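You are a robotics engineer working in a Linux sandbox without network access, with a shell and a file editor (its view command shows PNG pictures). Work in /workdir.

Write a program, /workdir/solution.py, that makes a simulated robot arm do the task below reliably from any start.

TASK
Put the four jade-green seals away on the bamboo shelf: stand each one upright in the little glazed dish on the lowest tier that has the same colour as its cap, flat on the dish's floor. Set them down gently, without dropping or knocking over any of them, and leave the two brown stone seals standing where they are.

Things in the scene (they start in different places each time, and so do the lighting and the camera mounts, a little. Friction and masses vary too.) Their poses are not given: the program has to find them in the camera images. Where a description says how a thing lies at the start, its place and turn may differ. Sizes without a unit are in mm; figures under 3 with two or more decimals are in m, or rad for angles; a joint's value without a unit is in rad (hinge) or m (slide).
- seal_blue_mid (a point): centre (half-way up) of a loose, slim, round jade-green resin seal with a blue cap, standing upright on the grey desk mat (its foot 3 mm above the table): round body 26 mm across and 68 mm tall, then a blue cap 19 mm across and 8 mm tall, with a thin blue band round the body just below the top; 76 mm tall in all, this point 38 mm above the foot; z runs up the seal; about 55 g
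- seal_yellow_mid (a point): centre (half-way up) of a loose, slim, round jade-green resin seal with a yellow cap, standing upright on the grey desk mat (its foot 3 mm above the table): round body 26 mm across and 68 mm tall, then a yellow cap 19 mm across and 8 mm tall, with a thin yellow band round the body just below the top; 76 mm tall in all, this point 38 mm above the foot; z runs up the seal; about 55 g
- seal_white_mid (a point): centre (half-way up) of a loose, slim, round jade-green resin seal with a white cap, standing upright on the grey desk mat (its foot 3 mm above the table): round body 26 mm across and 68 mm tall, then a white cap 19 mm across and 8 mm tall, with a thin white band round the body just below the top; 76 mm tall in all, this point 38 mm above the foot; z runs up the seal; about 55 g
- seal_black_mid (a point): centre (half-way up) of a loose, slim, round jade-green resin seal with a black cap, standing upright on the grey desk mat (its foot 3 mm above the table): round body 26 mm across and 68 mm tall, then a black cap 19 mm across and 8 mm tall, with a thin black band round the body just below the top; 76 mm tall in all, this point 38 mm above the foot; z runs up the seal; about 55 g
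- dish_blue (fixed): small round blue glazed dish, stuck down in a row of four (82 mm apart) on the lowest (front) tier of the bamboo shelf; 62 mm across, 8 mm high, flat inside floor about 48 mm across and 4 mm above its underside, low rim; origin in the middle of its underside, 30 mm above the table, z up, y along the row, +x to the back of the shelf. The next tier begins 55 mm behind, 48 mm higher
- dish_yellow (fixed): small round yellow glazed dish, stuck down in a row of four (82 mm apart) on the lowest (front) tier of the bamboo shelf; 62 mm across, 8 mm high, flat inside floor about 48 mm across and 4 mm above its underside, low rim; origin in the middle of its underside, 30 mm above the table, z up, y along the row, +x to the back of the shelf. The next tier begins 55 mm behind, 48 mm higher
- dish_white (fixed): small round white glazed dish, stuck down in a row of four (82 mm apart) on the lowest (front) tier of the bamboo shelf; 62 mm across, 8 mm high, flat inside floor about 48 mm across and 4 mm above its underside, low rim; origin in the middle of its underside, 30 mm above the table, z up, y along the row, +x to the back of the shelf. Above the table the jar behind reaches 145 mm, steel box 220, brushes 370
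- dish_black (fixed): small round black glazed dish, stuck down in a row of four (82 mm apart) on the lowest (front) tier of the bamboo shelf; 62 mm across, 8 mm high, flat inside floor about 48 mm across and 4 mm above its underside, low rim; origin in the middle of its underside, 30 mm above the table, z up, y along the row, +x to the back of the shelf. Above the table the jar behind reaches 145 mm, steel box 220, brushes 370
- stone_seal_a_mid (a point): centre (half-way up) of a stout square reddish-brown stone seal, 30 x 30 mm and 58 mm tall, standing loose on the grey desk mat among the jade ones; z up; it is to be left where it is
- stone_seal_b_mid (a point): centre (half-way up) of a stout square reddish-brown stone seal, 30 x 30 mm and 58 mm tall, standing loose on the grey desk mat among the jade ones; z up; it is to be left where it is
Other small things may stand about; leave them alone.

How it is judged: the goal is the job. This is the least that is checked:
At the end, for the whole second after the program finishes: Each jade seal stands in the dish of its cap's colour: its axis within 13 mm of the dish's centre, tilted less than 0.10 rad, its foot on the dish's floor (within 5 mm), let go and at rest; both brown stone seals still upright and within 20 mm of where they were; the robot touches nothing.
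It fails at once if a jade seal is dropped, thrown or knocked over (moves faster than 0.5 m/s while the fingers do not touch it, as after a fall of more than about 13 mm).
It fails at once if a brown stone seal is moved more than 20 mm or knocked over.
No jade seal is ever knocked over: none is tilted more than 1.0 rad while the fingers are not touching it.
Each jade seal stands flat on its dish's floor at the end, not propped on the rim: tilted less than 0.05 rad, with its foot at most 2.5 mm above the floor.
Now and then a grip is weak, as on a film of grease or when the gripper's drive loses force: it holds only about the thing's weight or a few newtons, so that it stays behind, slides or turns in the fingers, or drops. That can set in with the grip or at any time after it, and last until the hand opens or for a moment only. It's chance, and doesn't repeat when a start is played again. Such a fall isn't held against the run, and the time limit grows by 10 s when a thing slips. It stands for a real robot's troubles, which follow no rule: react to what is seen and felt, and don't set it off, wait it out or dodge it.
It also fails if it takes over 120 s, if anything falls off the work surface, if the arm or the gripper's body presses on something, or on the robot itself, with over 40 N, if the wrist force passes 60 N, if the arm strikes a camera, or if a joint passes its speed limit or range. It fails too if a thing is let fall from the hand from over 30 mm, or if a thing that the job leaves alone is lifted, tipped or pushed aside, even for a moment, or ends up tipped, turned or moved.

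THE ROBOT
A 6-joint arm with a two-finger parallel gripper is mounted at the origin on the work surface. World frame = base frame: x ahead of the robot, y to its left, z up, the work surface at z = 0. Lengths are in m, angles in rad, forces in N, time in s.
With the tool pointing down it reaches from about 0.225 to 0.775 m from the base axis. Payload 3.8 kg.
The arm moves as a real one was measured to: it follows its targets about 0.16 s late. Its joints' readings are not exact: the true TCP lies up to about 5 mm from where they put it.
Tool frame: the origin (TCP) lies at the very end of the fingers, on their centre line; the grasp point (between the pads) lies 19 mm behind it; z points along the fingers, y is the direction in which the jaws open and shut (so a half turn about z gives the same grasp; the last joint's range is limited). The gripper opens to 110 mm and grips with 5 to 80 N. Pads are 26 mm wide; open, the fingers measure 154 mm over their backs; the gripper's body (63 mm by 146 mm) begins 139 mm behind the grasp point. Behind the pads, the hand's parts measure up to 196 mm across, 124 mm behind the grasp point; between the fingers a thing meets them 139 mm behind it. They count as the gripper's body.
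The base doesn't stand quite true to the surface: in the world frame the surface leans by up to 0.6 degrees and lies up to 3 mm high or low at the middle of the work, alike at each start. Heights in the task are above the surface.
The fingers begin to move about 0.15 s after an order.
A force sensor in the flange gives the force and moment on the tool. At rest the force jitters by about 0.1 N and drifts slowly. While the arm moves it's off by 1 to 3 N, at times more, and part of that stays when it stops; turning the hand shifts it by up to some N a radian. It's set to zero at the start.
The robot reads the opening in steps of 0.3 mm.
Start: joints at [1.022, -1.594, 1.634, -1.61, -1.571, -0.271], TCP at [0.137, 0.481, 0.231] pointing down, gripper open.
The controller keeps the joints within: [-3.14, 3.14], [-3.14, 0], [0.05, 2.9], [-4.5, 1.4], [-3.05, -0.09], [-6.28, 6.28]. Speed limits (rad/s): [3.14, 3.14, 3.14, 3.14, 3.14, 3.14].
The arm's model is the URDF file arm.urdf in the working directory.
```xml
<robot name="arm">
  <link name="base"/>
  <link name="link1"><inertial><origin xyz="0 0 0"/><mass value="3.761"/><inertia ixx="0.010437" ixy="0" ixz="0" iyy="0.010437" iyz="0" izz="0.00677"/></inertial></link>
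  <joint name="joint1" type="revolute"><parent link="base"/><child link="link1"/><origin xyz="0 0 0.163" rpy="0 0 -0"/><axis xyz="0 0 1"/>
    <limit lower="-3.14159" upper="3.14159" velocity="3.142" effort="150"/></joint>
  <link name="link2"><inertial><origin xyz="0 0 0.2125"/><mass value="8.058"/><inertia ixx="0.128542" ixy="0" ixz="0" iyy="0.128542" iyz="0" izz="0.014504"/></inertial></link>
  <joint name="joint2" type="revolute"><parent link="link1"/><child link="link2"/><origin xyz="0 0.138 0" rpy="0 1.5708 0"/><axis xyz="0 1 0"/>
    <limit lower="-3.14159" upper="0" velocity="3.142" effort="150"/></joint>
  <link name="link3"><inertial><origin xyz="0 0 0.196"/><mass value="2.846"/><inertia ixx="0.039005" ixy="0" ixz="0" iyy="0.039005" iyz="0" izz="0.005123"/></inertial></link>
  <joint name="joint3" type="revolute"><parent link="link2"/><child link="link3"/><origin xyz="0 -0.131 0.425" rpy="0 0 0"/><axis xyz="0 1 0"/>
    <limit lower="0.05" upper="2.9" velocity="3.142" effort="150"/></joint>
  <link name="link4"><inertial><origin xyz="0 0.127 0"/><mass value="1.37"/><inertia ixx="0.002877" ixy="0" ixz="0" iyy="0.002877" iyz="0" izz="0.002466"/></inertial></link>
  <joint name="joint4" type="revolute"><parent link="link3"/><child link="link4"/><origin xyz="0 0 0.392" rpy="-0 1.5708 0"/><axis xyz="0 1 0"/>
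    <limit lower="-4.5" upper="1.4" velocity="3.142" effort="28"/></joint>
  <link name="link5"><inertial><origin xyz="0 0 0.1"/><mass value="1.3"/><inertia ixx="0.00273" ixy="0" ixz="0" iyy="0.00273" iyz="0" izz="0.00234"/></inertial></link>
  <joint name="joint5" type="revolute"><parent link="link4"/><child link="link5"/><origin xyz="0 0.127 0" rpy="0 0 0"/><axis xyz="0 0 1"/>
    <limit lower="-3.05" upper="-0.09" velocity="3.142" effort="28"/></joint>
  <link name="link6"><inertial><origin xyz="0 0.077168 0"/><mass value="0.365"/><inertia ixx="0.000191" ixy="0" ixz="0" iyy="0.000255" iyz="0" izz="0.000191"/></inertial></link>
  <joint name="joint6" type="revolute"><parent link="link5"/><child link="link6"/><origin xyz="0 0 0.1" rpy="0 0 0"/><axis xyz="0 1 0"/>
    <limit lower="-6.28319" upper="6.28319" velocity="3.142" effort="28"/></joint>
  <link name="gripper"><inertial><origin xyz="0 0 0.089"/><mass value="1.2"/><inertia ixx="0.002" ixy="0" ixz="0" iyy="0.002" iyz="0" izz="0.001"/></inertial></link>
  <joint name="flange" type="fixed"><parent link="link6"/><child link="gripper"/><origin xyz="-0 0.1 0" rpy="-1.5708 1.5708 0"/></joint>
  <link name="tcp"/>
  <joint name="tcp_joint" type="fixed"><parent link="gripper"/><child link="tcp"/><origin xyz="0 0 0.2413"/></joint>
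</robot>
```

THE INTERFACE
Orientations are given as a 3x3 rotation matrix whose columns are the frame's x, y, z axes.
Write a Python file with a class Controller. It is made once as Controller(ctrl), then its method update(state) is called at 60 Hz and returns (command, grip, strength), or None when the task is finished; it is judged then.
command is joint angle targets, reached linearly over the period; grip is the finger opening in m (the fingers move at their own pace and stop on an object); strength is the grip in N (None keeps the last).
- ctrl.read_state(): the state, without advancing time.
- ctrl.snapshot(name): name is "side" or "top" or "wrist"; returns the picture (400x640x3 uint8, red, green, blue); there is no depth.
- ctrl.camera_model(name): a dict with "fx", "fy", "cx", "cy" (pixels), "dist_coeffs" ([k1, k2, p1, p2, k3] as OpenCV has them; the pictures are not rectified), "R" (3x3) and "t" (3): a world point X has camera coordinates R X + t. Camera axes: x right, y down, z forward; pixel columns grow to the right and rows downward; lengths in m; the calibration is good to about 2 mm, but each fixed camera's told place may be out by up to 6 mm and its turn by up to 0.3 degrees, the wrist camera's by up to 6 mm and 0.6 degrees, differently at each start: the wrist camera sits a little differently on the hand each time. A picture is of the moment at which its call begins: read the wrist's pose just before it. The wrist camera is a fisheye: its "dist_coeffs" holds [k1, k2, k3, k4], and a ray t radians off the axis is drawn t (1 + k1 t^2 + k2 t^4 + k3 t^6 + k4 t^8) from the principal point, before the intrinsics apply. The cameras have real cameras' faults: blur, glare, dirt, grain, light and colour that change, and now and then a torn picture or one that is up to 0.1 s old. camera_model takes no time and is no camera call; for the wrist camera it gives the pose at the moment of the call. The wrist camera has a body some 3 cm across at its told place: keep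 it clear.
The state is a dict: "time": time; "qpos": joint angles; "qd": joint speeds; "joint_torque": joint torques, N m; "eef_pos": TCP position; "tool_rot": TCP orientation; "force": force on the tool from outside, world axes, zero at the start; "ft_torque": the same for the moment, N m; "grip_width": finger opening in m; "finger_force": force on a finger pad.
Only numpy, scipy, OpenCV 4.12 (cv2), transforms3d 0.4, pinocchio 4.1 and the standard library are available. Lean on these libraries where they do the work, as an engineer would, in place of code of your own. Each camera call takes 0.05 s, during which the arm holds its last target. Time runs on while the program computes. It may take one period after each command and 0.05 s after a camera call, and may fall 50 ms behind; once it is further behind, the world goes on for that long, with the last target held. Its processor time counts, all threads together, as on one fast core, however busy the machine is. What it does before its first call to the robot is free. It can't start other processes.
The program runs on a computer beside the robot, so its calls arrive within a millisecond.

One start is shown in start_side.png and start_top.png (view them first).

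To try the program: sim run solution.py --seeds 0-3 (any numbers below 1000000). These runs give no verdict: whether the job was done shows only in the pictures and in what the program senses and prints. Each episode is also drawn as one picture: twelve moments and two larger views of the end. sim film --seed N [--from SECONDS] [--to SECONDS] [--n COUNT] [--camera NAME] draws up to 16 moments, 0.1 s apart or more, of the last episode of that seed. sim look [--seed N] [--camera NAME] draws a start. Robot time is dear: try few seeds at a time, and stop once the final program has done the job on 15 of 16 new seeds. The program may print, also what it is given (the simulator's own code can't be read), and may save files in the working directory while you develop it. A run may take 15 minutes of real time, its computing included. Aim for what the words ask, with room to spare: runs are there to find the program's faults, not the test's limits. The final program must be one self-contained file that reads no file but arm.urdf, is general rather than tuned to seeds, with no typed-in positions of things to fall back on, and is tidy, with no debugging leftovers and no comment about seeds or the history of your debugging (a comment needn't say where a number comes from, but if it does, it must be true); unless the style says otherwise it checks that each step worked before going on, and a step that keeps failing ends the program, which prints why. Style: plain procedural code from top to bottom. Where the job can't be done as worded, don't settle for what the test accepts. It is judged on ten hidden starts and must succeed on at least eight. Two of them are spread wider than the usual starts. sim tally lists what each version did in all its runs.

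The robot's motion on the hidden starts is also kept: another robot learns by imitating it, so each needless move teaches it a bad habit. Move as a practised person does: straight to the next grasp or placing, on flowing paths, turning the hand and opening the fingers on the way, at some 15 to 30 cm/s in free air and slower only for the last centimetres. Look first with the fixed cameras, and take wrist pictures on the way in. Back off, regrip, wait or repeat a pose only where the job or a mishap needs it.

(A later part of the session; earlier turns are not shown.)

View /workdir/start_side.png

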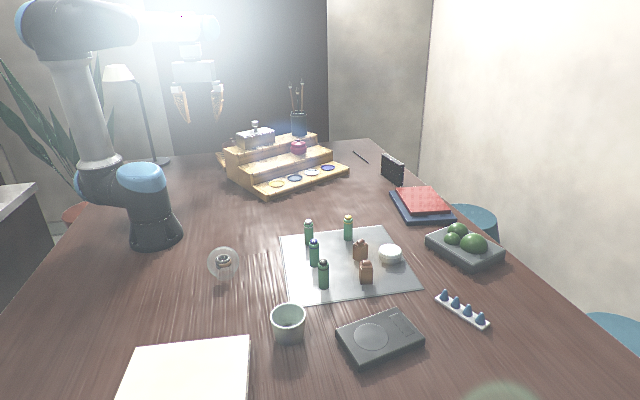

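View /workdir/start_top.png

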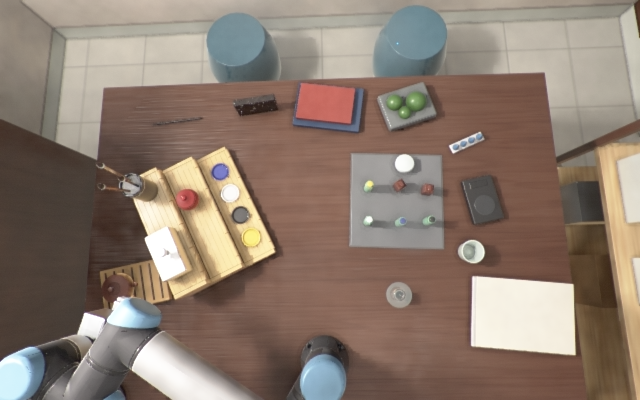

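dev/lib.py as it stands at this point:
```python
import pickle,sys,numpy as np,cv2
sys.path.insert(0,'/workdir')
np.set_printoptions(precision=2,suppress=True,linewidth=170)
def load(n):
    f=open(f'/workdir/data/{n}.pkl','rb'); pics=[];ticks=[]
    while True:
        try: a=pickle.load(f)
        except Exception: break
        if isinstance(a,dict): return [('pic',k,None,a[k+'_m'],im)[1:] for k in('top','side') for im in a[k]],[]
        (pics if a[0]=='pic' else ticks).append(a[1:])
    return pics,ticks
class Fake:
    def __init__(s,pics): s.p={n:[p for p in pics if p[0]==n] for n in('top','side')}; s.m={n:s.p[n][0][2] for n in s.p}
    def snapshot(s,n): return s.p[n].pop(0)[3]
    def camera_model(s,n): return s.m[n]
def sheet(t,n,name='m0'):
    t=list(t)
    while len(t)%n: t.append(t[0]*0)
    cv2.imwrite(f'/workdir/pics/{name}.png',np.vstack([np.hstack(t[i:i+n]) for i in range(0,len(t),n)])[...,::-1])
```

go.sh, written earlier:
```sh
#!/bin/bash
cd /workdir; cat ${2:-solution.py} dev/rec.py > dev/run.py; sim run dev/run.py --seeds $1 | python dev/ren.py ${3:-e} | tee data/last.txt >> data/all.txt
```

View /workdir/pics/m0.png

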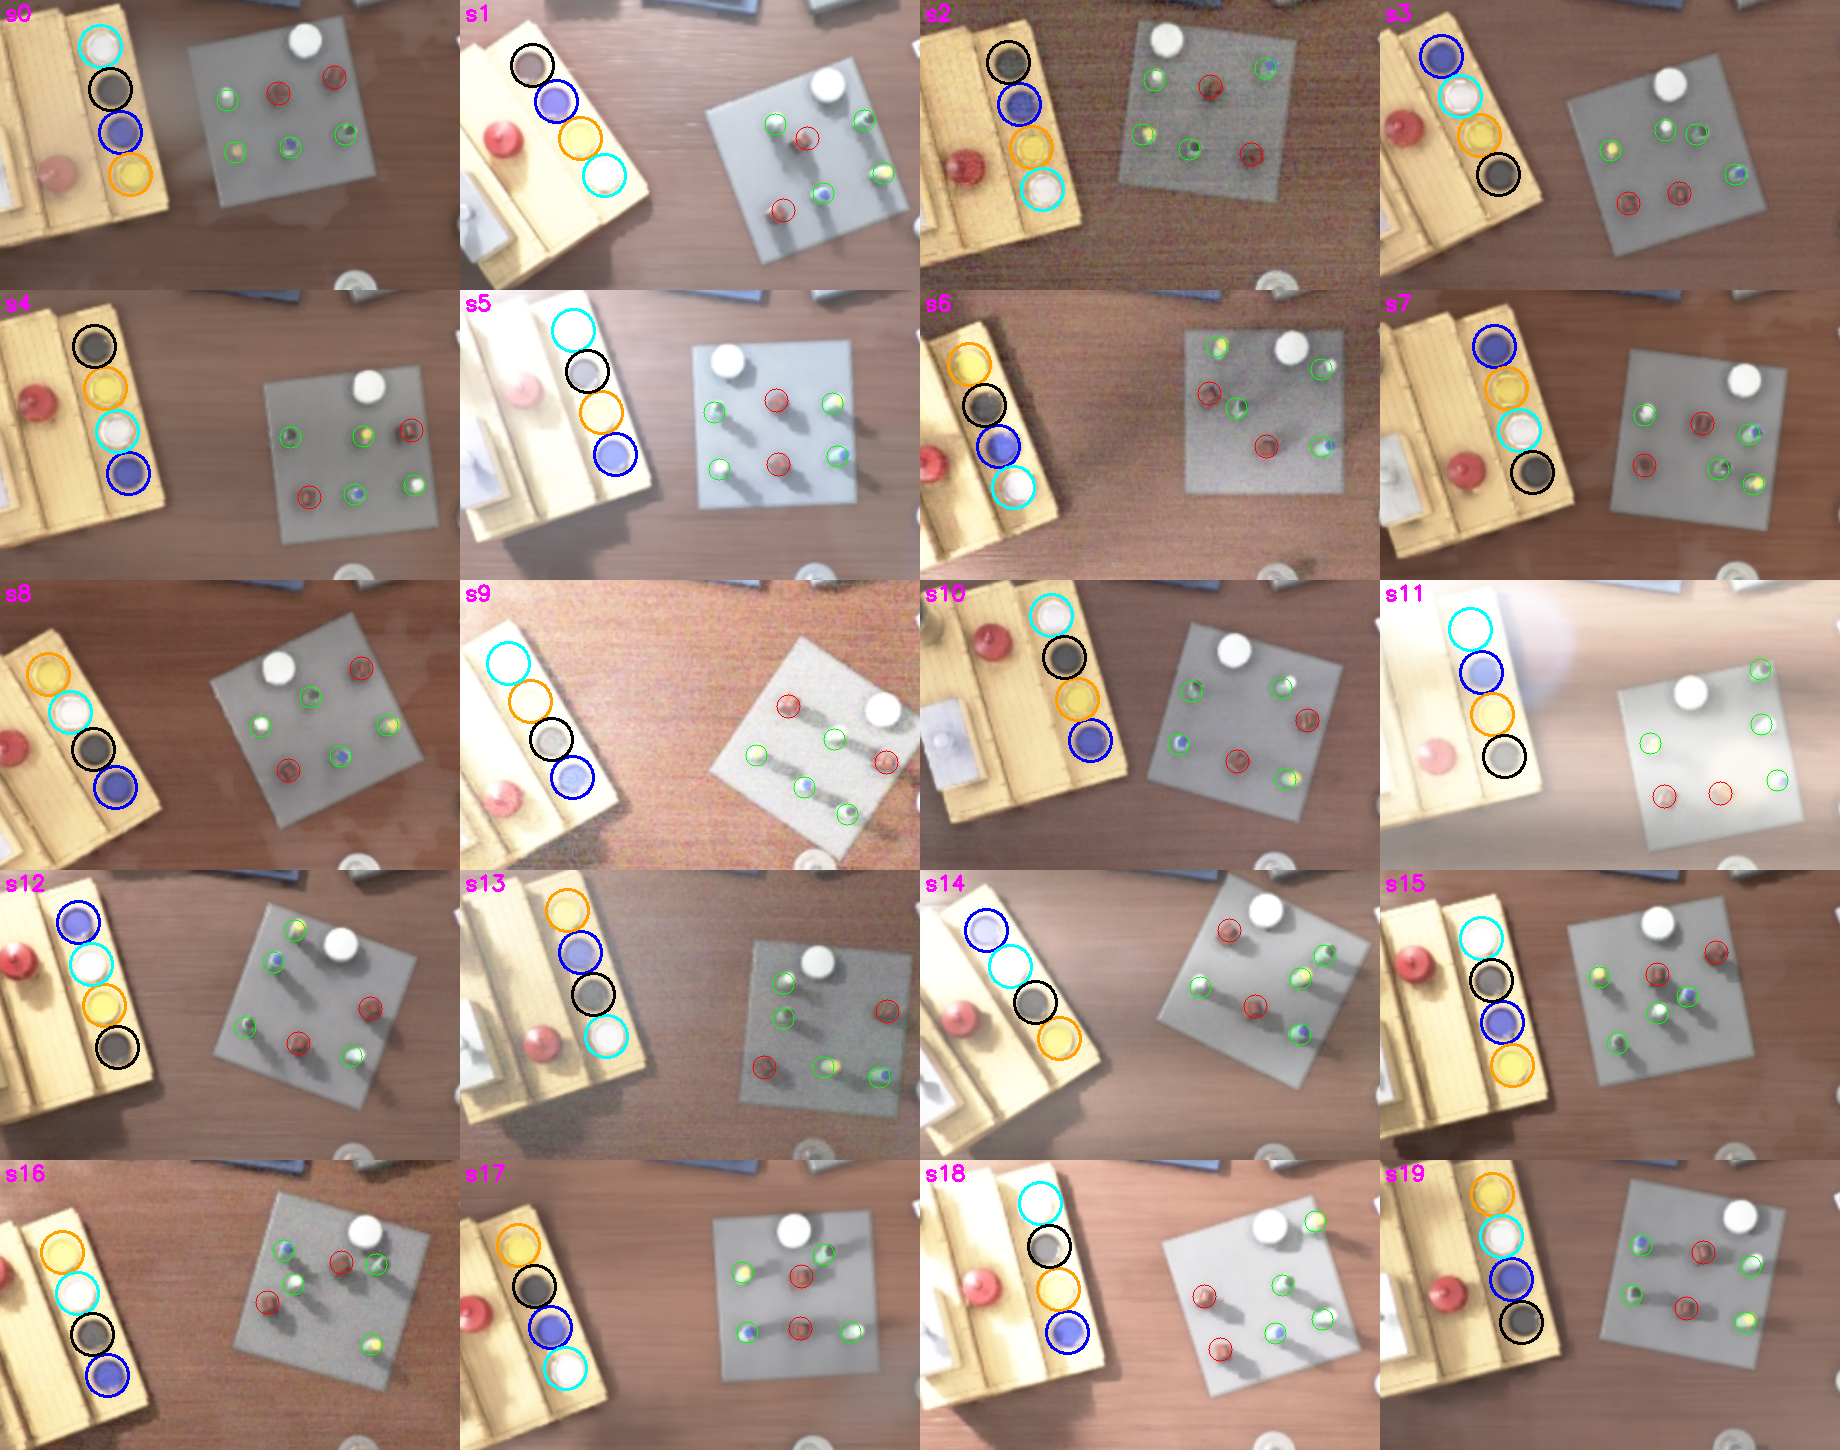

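```bash
cd /workdir; dev/go.sh 3; cat data/last.txt
```

```text
seed 3: ran (32.79 s, 0.19 s of it while the program computed)
  peaks (forces smoothed over 0.04 s; joint_speed as a share of its limit): {'wrist_N': 10.98, 'joint_speed': 0.29}
  printed:
    seal 1 [ 7.  -6.8] 0.51 0.24
    cap [ 0.01 -0.27  0.19 -0.05]
    seal 2 [ 6.8 -3.5] 0.51 0.24
    cap [-0.5   0.48  0.12 -0.04]
    seal 3 [8.2 0.4] 0.49 0.24
    cap [ 0.01  0.56  0.15 -0.05]
    seal 1 [-2.7  4. ] 0.53 0.16
    cap [ 0.04 -0.29  0.19 -0.06]
    seal 2 [-5.5  7. ] 0.51 0.16
    cap [-0.57  0.4   0.1  -0.01]
    seal 3 [-3.2  6.4] 0.5 0.16
    cap [ 0.01  0.54  0.15 -0.05]
    seal 1 [0.4 4. ] 0.52 0.07
    cap [ 0.   -0.24  0.21 -0.06]
    seal 2 [1.4 0.7] 0.53 0.07
    cap [-0.56  0.42  0.11 -0.02]
    seal 3 [0.4 2.8] 0.48 0.07
    cap [ 0.01  0.57  0.16 -0.05]
    seal 1 [-1.6 -1.4] 0.55 0.04
    cap [ 0.02 -0.29  0.18 -0.04]
    seal 2 [-2.9  0.6] 0.52 0.04
    cap [-0.58  0.38  0.12 -0.03]
    seal 3 [-1.7 -0.2] 0.49 0.04
    cap [ 0.01  0.57  0.15 -0.07]
    dish 0 37 [4.3 8.2] 0.88 0.33
    dish 1 48 [-0.5  8.8] 0.71 0.33
    dish 2 48 [3.1 7.4] 0.74 0.33
    dish 3 48 [0.8 7.4] 0.89 0.33
    dish 1 48 [-4.6 -4.3] 0.66 0.23
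    dish 3 48 [-0.8 -5.5] 0.74 0.23
    grasp 4.16 0.023407 15.000151874416616 [ 2.41077782  0.74103424 -2.43421798]
    held [ 1.  -3.7 32. ] 0.40855944
    colour yellow [-0.7  0.7 -0.7 -0.7] fixed err [-2. -3.]
    hold 4.72 0.6 0.02 0.18 0.023407 14.999959020874318
    hold 5.47 -0.1 0.02 0.24 0.023407 14.999914395416898
    dish 1 48 [0.3 2.6] 0.7 0.32
    dish 2 41 [-0.5  7.4] 0.74 0.32
    dish 3 48 [-2.   1.4] 0.87 0.32
    hold 5.78 15.6 -0.04 0.26 0.023407 15.000079629844265
    dish 1 48 [ 2.2 10.9] 0.68 0.25
    dish 2 48 [ 1.2 14.2] 0.76 0.25
    hold 6.03 9.9 0.43 0.12 0.023407 14.999970170965184
    dish 0 20 [1.5 2.8] 0.9 0.08
    dish 1 25 [-0.3 -1.7] 0.71 0.08
    dish 2 48 [0.1 2.4] 0.8 0.08
    hold 6.28 11.5 0.44 0.18 0.023407 14.999925665188414
    dish 1 22 [-2.  -0.5] 0.74 0.04
    dish 2 48 [ 0.1 -3.2] 0.79 0.04
    touch 7.16 1.1
    placed [-1.5 -2.1] 0.28
    seal 3 [-2.3 -0.2] 0.52 0.19
    cap [ 0.    0.46  0.15 -0.04]
    seal 0 [-0.1  0.1] 0.38 0.08
    cap [ 0.67 -0.18  0.18  0.03]
    seal 3 [-2.1 -0.1] 0.51 0.08
    cap [ 0.01  0.39  0.12 -0.04]
    seal 3 [-1.5 -0.3] 0.51 0.03
    cap [ 0.    0.34  0.14 -0.04]
    grasp 10.72 0.02367 15.00005755706151 [ 2.41077782  0.74103424 -2.43421798]
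    held [-0. -3. 32.] 0.38768676
    colour white [-0.15 -0.21  0.7  -1.1 ] fixed err [-3. -6.]
    hold 11.29 -6.8 -0.12 0.23 0.02367 14.999978565019063
    hold 12.72 13.9 -0.03 0.26 0.02367 15.000014223923479
    dish 0 36 [ 0.2 15. ] 0.21 0.28
    dish 2 48 [ 6.3 14.1] 0.21 0.28
    hold 13.03 -19.7 -0.16 0.18 0.02367 14.999978807850951
    dish 0 48 [ 1.2 -1.3] 0.9 0.17
    dish 2 48 [-0.5 -1.9] 0.78 0.17
    hold 13.28 -19.6 -0.16 0.18 0.02367 14.999933106153804
    dish 0 48 [ 0.7 -1.9] 0.9 0.05
    dish 2 37 [-0.4 -2.1] 0.78 0.05
    hold 13.53 -19.0 -0.17 0.16 0.02367 15.000054594297403
    dish 0 48 [ 0.4 -1. ] 0.9 0.04
    dish 2 29 [-0.5 -1.6] 0.81 0.04
    touch 14.19 0.5
    placed [ 0.4 -0.8] 0.34
    seal 1 [-2.8  1.3] 0.53 0.16
    cap [ 0.   -0.46  0.13 -0.03]
    seal 1 [-2.5  1.4] 0.54 0.07
    cap [-0.01 -0.48  0.12 -0.03]
    seal 1 [-0.4  0.6] 0.54 0.03
    cap [-0.01 -0.45  0.14 -0.04]
    grasp 18.27 0.023407 14.999575372570835 [ 2.41077782  0.74103424 -2.43421798]
    held [ 1.2 -0.8 32. ] 0.4328076
    colour black [-0.18 -0.18 -0.93  0.87] fixed err [-3.  1.]
    hold 18.84 -14.5 -0.12 0.23 0.023407 15.0000585974567
    hold 20.24 0.8 0.04 0.3 0.023407 14.99993416607822
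    dish 3 48 [-3.1 11.7] 0.88 0.29
    hold 20.54 -12.5 -0.09 0.26 0.023407 14.99993403087501
    dish 3 38 [-0.6 -1. ] 0.85 0.18
    hold 20.79 -17.1 -0.13 0.24 0.023407 15.000013243604826
    dish 3 34 [-0.2 -1.5] 0.88 0.06
    hold 21.04 -14.8 -0.14 0.26 0.023407 14.999850583155876
    dish 3 29 [-1.5 -1.6] 0.86 0.04
    touch 21.74 -0.1
    placed [ 0.3 -1.3] 0.44
    seal 0 [ 1.7 -2. ] 0.5 0.27
    cap [ 0.56 -0.23  0.18 -0.09]
    seal 0 [0.8 0.7] 0.55 0.16
    cap [ 0.51 -0.42  0.14 -0.1 ]
    seal 0 [0.2 1. ] 0.55 0.07
    cap [ 0.55 -0.42  0.14 -0.06]
    seal 0 [2.2 0.1] 0.57 0.03
    cap [ 0.54 -0.4   0.15 -0.07]
    grasp 25.77 0.023407 14.999982418066011 [ 2.41077782  0.74103424 -2.43421798]
    held [ 1.  -3.6 32. ] 0.3439267
    colour blue [ 0.85 -0.85 -0.85 -0.71] fixed err [-2. -1.]
    hold 26.34 -14.0 -0.1 0.28 0.023407 14.999838082474
    hold 28.76 -14.6 -0.12 0.22 0.023407 15.00000501331984
    dish 0 48 [0.2 0.8] 0.89 0.21
    hold 29.06 -3.6 -0.06 0.3 0.023407 14.999924785790792
    dish 0 42 [-0.1 -0.3] 0.9 0.12
    hold 29.31 -7.1 -0.04 0.3 0.023407 14.999981513386054
    dish 0 35 [1.  0.7] 0.9 0.04
    hold 29.56 -10.5 -0.08 0.3 0.023407 14.999908361826417
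    dish 0 30 [-0.7 -1.4] 0.9 0.04
    touch 30.24 0.2
    placed [-0.5 -1.2] 0.5
seed 3 drawn, picture: /workdir/pics/film_30_3.png
1 run
```

View /workdir/pics/film_30_3.png

```bash
cd /workdir; cat > dev/w.py <<'E'
from lib import *
pics,ticks=load(sys.argv[1]); a,b=float(sys.argv[2]),float(sys.argv[3]); full=len(sys.argv)>4
t=[]
for n,st,m,im in pics:
    if a<=st['time']<=b and (n=='wrist' or full):
        im=cv2.resize(im,None,fx=.75,fy=.75,interpolation=cv2.INTER_AREA) if full else cv2.resize(im[140:340,260:460],None,fx=1.9,fy=1.9,interpolation=cv2.INTER_CUBIC)
        cv2.putText(im,'%.2f'%st['time'],(5,20),0,.6,(255,255,0),2); t.append(im)
sheet(t,4 if full else 5)
E
cat > dev/f.py <<'E'
from lib import *
pics,ticks=load(sys.argv[1]); a,b=float(sys.argv[2]),float(sys.argv[3])
for st,r in ticks[::int(sys.argv[4]) if len(sys.argv)>4 else 1]:
    if a<=st['time']<=b: print('%.2f'%st['time'],st['eef_pos']*1000,st['force'],'%.1f %.1f'%(st['grip_width']*1000,st['finger_force']),r and r[1:])
E
python dev/w.py e3 3.3 14.8; python dev/f.py e3 6.3 7.8 2;  python dev/f.py e3 10.1 10.8 2
```

View /workdir/pics/m0.png

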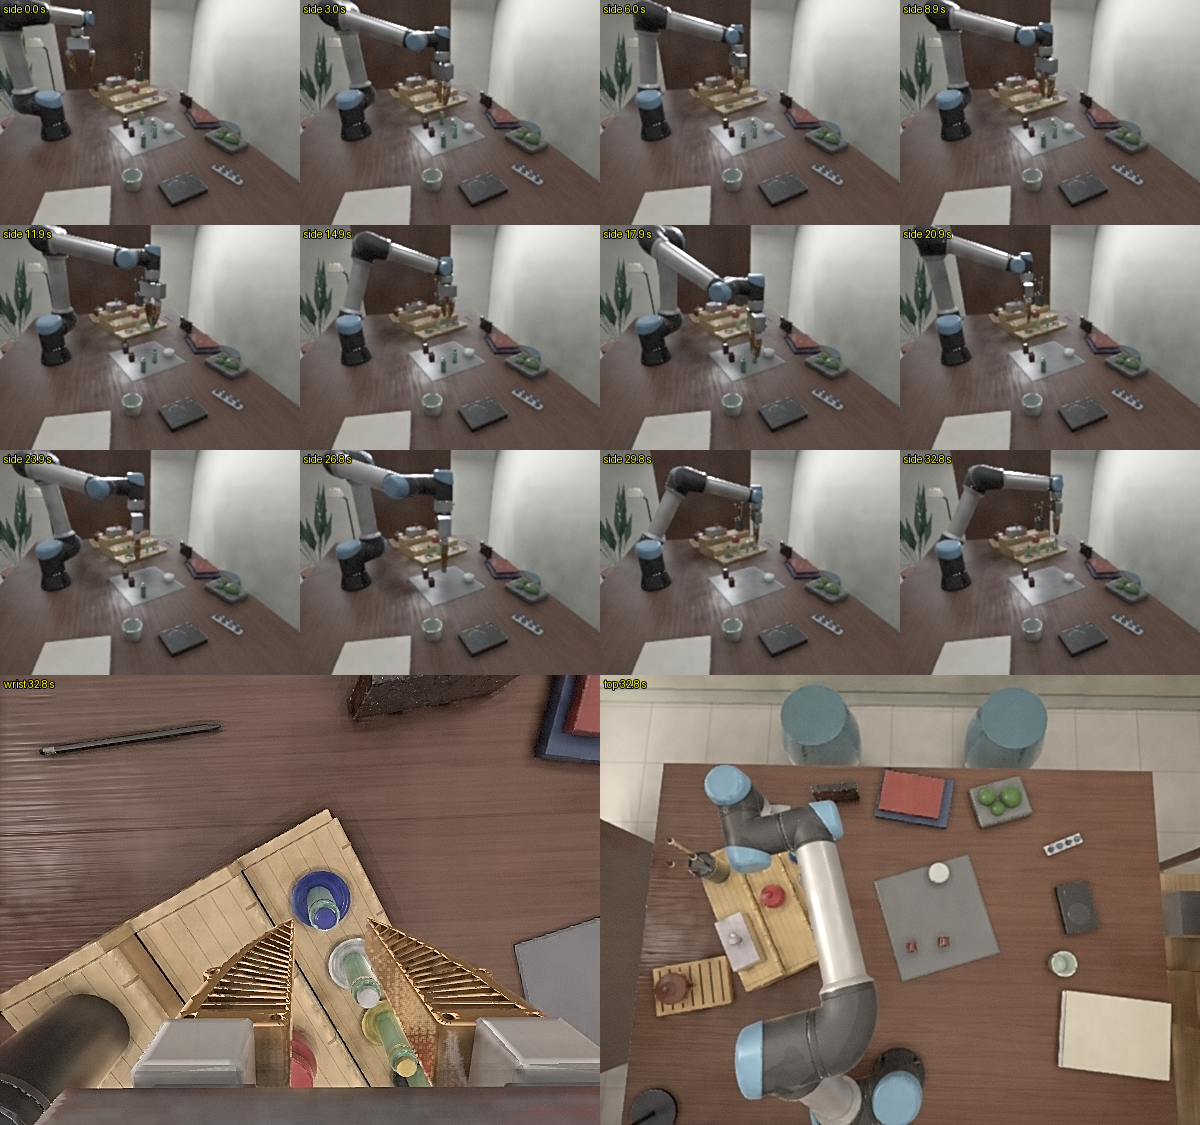

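```text
6.33 [499.44 255.5  104.86] [-0.39 -1.74 -1.41] 23.4 15.0 (0.0, 15.0)
6.36 [499.52 255.55 101.23] [ 0.81 -0.82 -1.55] 23.4 15.0 (0.0, 15.0)
6.39 [499.57 255.57  97.65] [ 0.85 -1.29 -1.76] 23.4 15.0 (0.0, 15.0)
6.42 [499.58 255.56  94.23] [ 1.05 -2.3  -1.58] 23.4 15.0 (0.0, 15.0)
6.46 [499.53 255.51  90.94] [ 1.14 -2.42 -1.07] 23.4 15.0 (0.0, 15.0)
6.49 [499.47 255.46  87.92] [ 0.55 -2.22 -1.27] 23.4 15.0 (0.0, 15.0)
6.53 [499.38 255.38  85.22] [-0.44 -1.93 -1.7 ] 23.4 15.0 (0.0, 15.0)
6.56 [499.28 255.33  82.83] [ 0.41 -1.77 -0.96] 23.4 15.0 (0.0, 15.0)
6.59 [499.17 255.28  80.73] [ 0.97 -1.63 -0.16] 23.4 15.0 (0.0, 15.0)
6.62 [499.09 255.23  78.9 ] [ 0.87 -0.97 -0.71] 23.4 15.0 (0.0, 15.0)
6.66 [498.99 255.18  77.31] [ 0.51 -0.84 -1.31] 23.4 15.0 (0.0, 15.0)
6.69 [498.93 255.14  76.02] [ 0.31 -1.24 -1.33] 23.4 15.0 (0.0, 15.0)
6.72 [498.92 255.11  74.98] [ 0.97 -1.55 -1.21] 23.4 15.0 (0.0, 15.0)
6.76 [498.87 255.09  74.06] [ 1.03 -1.34 -0.9 ] 23.4 15.0 (0.0, 15.0)
6.79 [498.84 255.08  73.27] [ 0.73 -1.78 -1.26] 23.4 15.0 (0.0, 15.0)
6.83 [498.84 255.07  72.59] [ 0.2  -2.12 -1.37] 23.4 15.0 (0.0, 15.0)
6.86 [498.84 255.06  71.95] [ 0.22 -1.59 -1.28] 23.4 15.0 (0.0, 15.0)
6.89 [498.84 255.06  71.35] [ 0.62 -2.22 -1.43] 23.4 15.0 (0.0, 15.0)
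6.92 [498.84 255.06  70.77] [ 0.52 -1.9  -0.95] 23.4 15.0 (0.0, 15.0)
6.96 [498.84 255.06  70.21] [ 0.34 -1.61 -0.81] 23.4 15.0 (0.0, 15.0)
6.99 [498.84 255.06  69.66] [ 0.96 -2.29 -1.23] 23.4 15.0 (0.0, 15.0)
7.03 [498.84 255.06  69.12] [ 0.44 -2.52 -1.11] 23.4 15.0 (0.0, 15.0)
7.06 [498.84 255.06  68.58] [ 0.77 -2.3  -0.53] 23.4 15.0 (0.0, 15.0)
7.09 [498.84 255.06  68.03] [ 1.02 -2.41 -0.57] 23.4 15.0 (0.0, 15.0)
7.12 [498.84 255.06  67.5 ] [ 0.67 -2.29 -1.51] 23.4 15.0 (0.0, 15.0)
7.16 [498.95 255.07  67.07] [-0.32 -3.15  7.6 ] 23.4 15.0 (0.05, 15.0)
7.19 [499.19 255.12  66.88] [-1.78 -3.06 11.79] 23.4 15.0 (0.05, 15.0)
7.22 [499.31 255.16  66.83] [-1.46 -2.69 12.21] 23.4 15.0 (0.05, 15.0)
7.26 [499.31 255.17  66.95] [-0.26 -2.83  6.58] 23.4 15.0 (0.05, 15.0)
7.29 [499.22 255.14  67.02] [-0.43 -2.77  4.41] 23.4 15.0 (0.05, 15.0)
7.33 [499.15 255.12  67.07] [ 0.75 -2.98  2.84] 25.0 1.6 (0.05, 15.0)
7.36 [499.04 255.1   67.05] [ 0.4  -2.18 -0.79] 32.6 0.0 (0.05, 15.0)
7.39 [498.95 255.08  67.  ] [ 0.53 -2.26 -0.33] 41.3 0.0 (0.05, 15.0)
7.42 [498.94 255.08  67.  ] [ 0.46 -2.16 -0.16] 45.5 0.0 (0.05, 15.0)
7.46 [498.9  255.07  67.03] [ 0.29 -2.24 -0.65] 47.9 0.0 (0.05, 15.0)
7.49 [498.83 255.05  67.13] [ 0.57 -2.46 -0.72] 48.9 0.0 (0.05, 15.0)
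7.53 [498.8  255.05  67.49] [ 0.98 -2.35 -1.32] 49.4 0.0 (0.05, 15.0)
7.56 [498.76 255.04  68.24] [ 1.02 -2.46 -1.4 ] 49.7 0.0 (0.05, 15.0)
7.59 [498.72 255.02  69.51] [ 0.57 -2.4  -1.37] 50.0 0.0 (0.05, 15.0)
7.62 [498.7  255.02  71.34] [ 1.04 -1.87 -1.81] 50.0 0.0 (0.05, 15.0)
7.66 [498.7  255.02  73.78] [ 0.12 -2.58 -1.67] 50.0 0.0 (0.05, 15.0)
7.69 [498.71 255.02  76.82] [ 0.12 -2.44 -1.86] 50.0 0.0 (0.05, 15.0)
7.72 [498.74 255.03  80.43] [ 0.5  -3.12 -1.34] 50.0 0.0 (0.05, 15.0)
7.76 [498.79 255.04  84.55] [-0.19 -2.18 -1.42] 50.0 0.0 (0.05, 15.0)
10.11 [512.1  -95.6   74.75] [ 0.46 -0.91 -0.51] 50.0 0.0 (0.05, 15.0)
10.14 [511.96 -95.62  70.86] [-0.4  -1.19 -0.17] 50.0 0.0 (0.05, 15.0)
10.18 [511.83 -95.64  66.95] [-0.07 -1.69 -0.2 ] 50.0 0.0 (0.05, 15.0)
10.21 [511.72 -95.65  63.08] [ 0.71 -1.72 -0.31] 50.0 0.0 (0.05, 15.0)
10.24 [511.62 -95.66  59.28] [ 1.52 -2.98 -0.5 ] 50.0 0.0 (0.05, 15.0)
10.28 [511.55 -95.65  55.62] [ 1.36 -2.5  -0.34] 50.0 0.0 (0.05, 15.0)
10.31 [511.49 -95.65  52.16] [-0.62 -2.56 -0.34] 50.0 0.0 (0.05, 15.0)
10.34 [511.42 -95.64  48.93] [ 0.04 -2.13 -1.05] 50.0 0.0 (0.05, 15.0)
10.38 [511.38 -95.63  46.  ] [ 0.2  -0.85 -0.91] 50.0 0.0 (0.05, 15.0)
10.41 [511.33 -95.62  43.4 ] [ 0.26 -1.64 -1.67] 50.0 0.0 (0.0, 15.0)
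10.44 [511.3  -95.61  41.22] [-0.91 -2.05 -1.51] 50.0 0.0 (0.0, 15.0)
10.47 [511.27 -95.6   39.4 ] [-0.19 -1.89 -1.27] 50.0 0.0 (0.0, 15.0)
10.51 [511.31 -95.62  38.05] [ 0.05 -1.45 -0.19] 50.0 0.0 (0.0, 15.0)
10.54 [511.26 -95.61  37.02] [ 0.63 -1.28  0.07] 50.0 0.0 (0.0, 15.0)
10.57 [511.25 -95.6   36.31] [ 0.42 -1.3  -0.84] 45.2 0.0 (0.0, 15.0)
10.61 [511.26 -95.6   35.85] [ 0.7  -1.72 -0.62] 35.8 0.0 (0.0, 15.0)
10.64 [511.28 -95.6   35.55] [-0.45 -0.31 -0.13] 24.2 6.9 (0.0, 15.0)
10.68 [511.38 -95.65  35.46] [-0.32 -1.14  4.15] 23.7 15.0 (0.0, 15.0)
10.76 [511.55 -95.72  35.43] [-0.42 -1.12  5.06] 23.7 15.0 (0.0, 15.0)
10.79 [511.58 -95.73  35.44] [-0.51 -0.93  5.03] 23.7 15.0 (0.0, 15.0)
```

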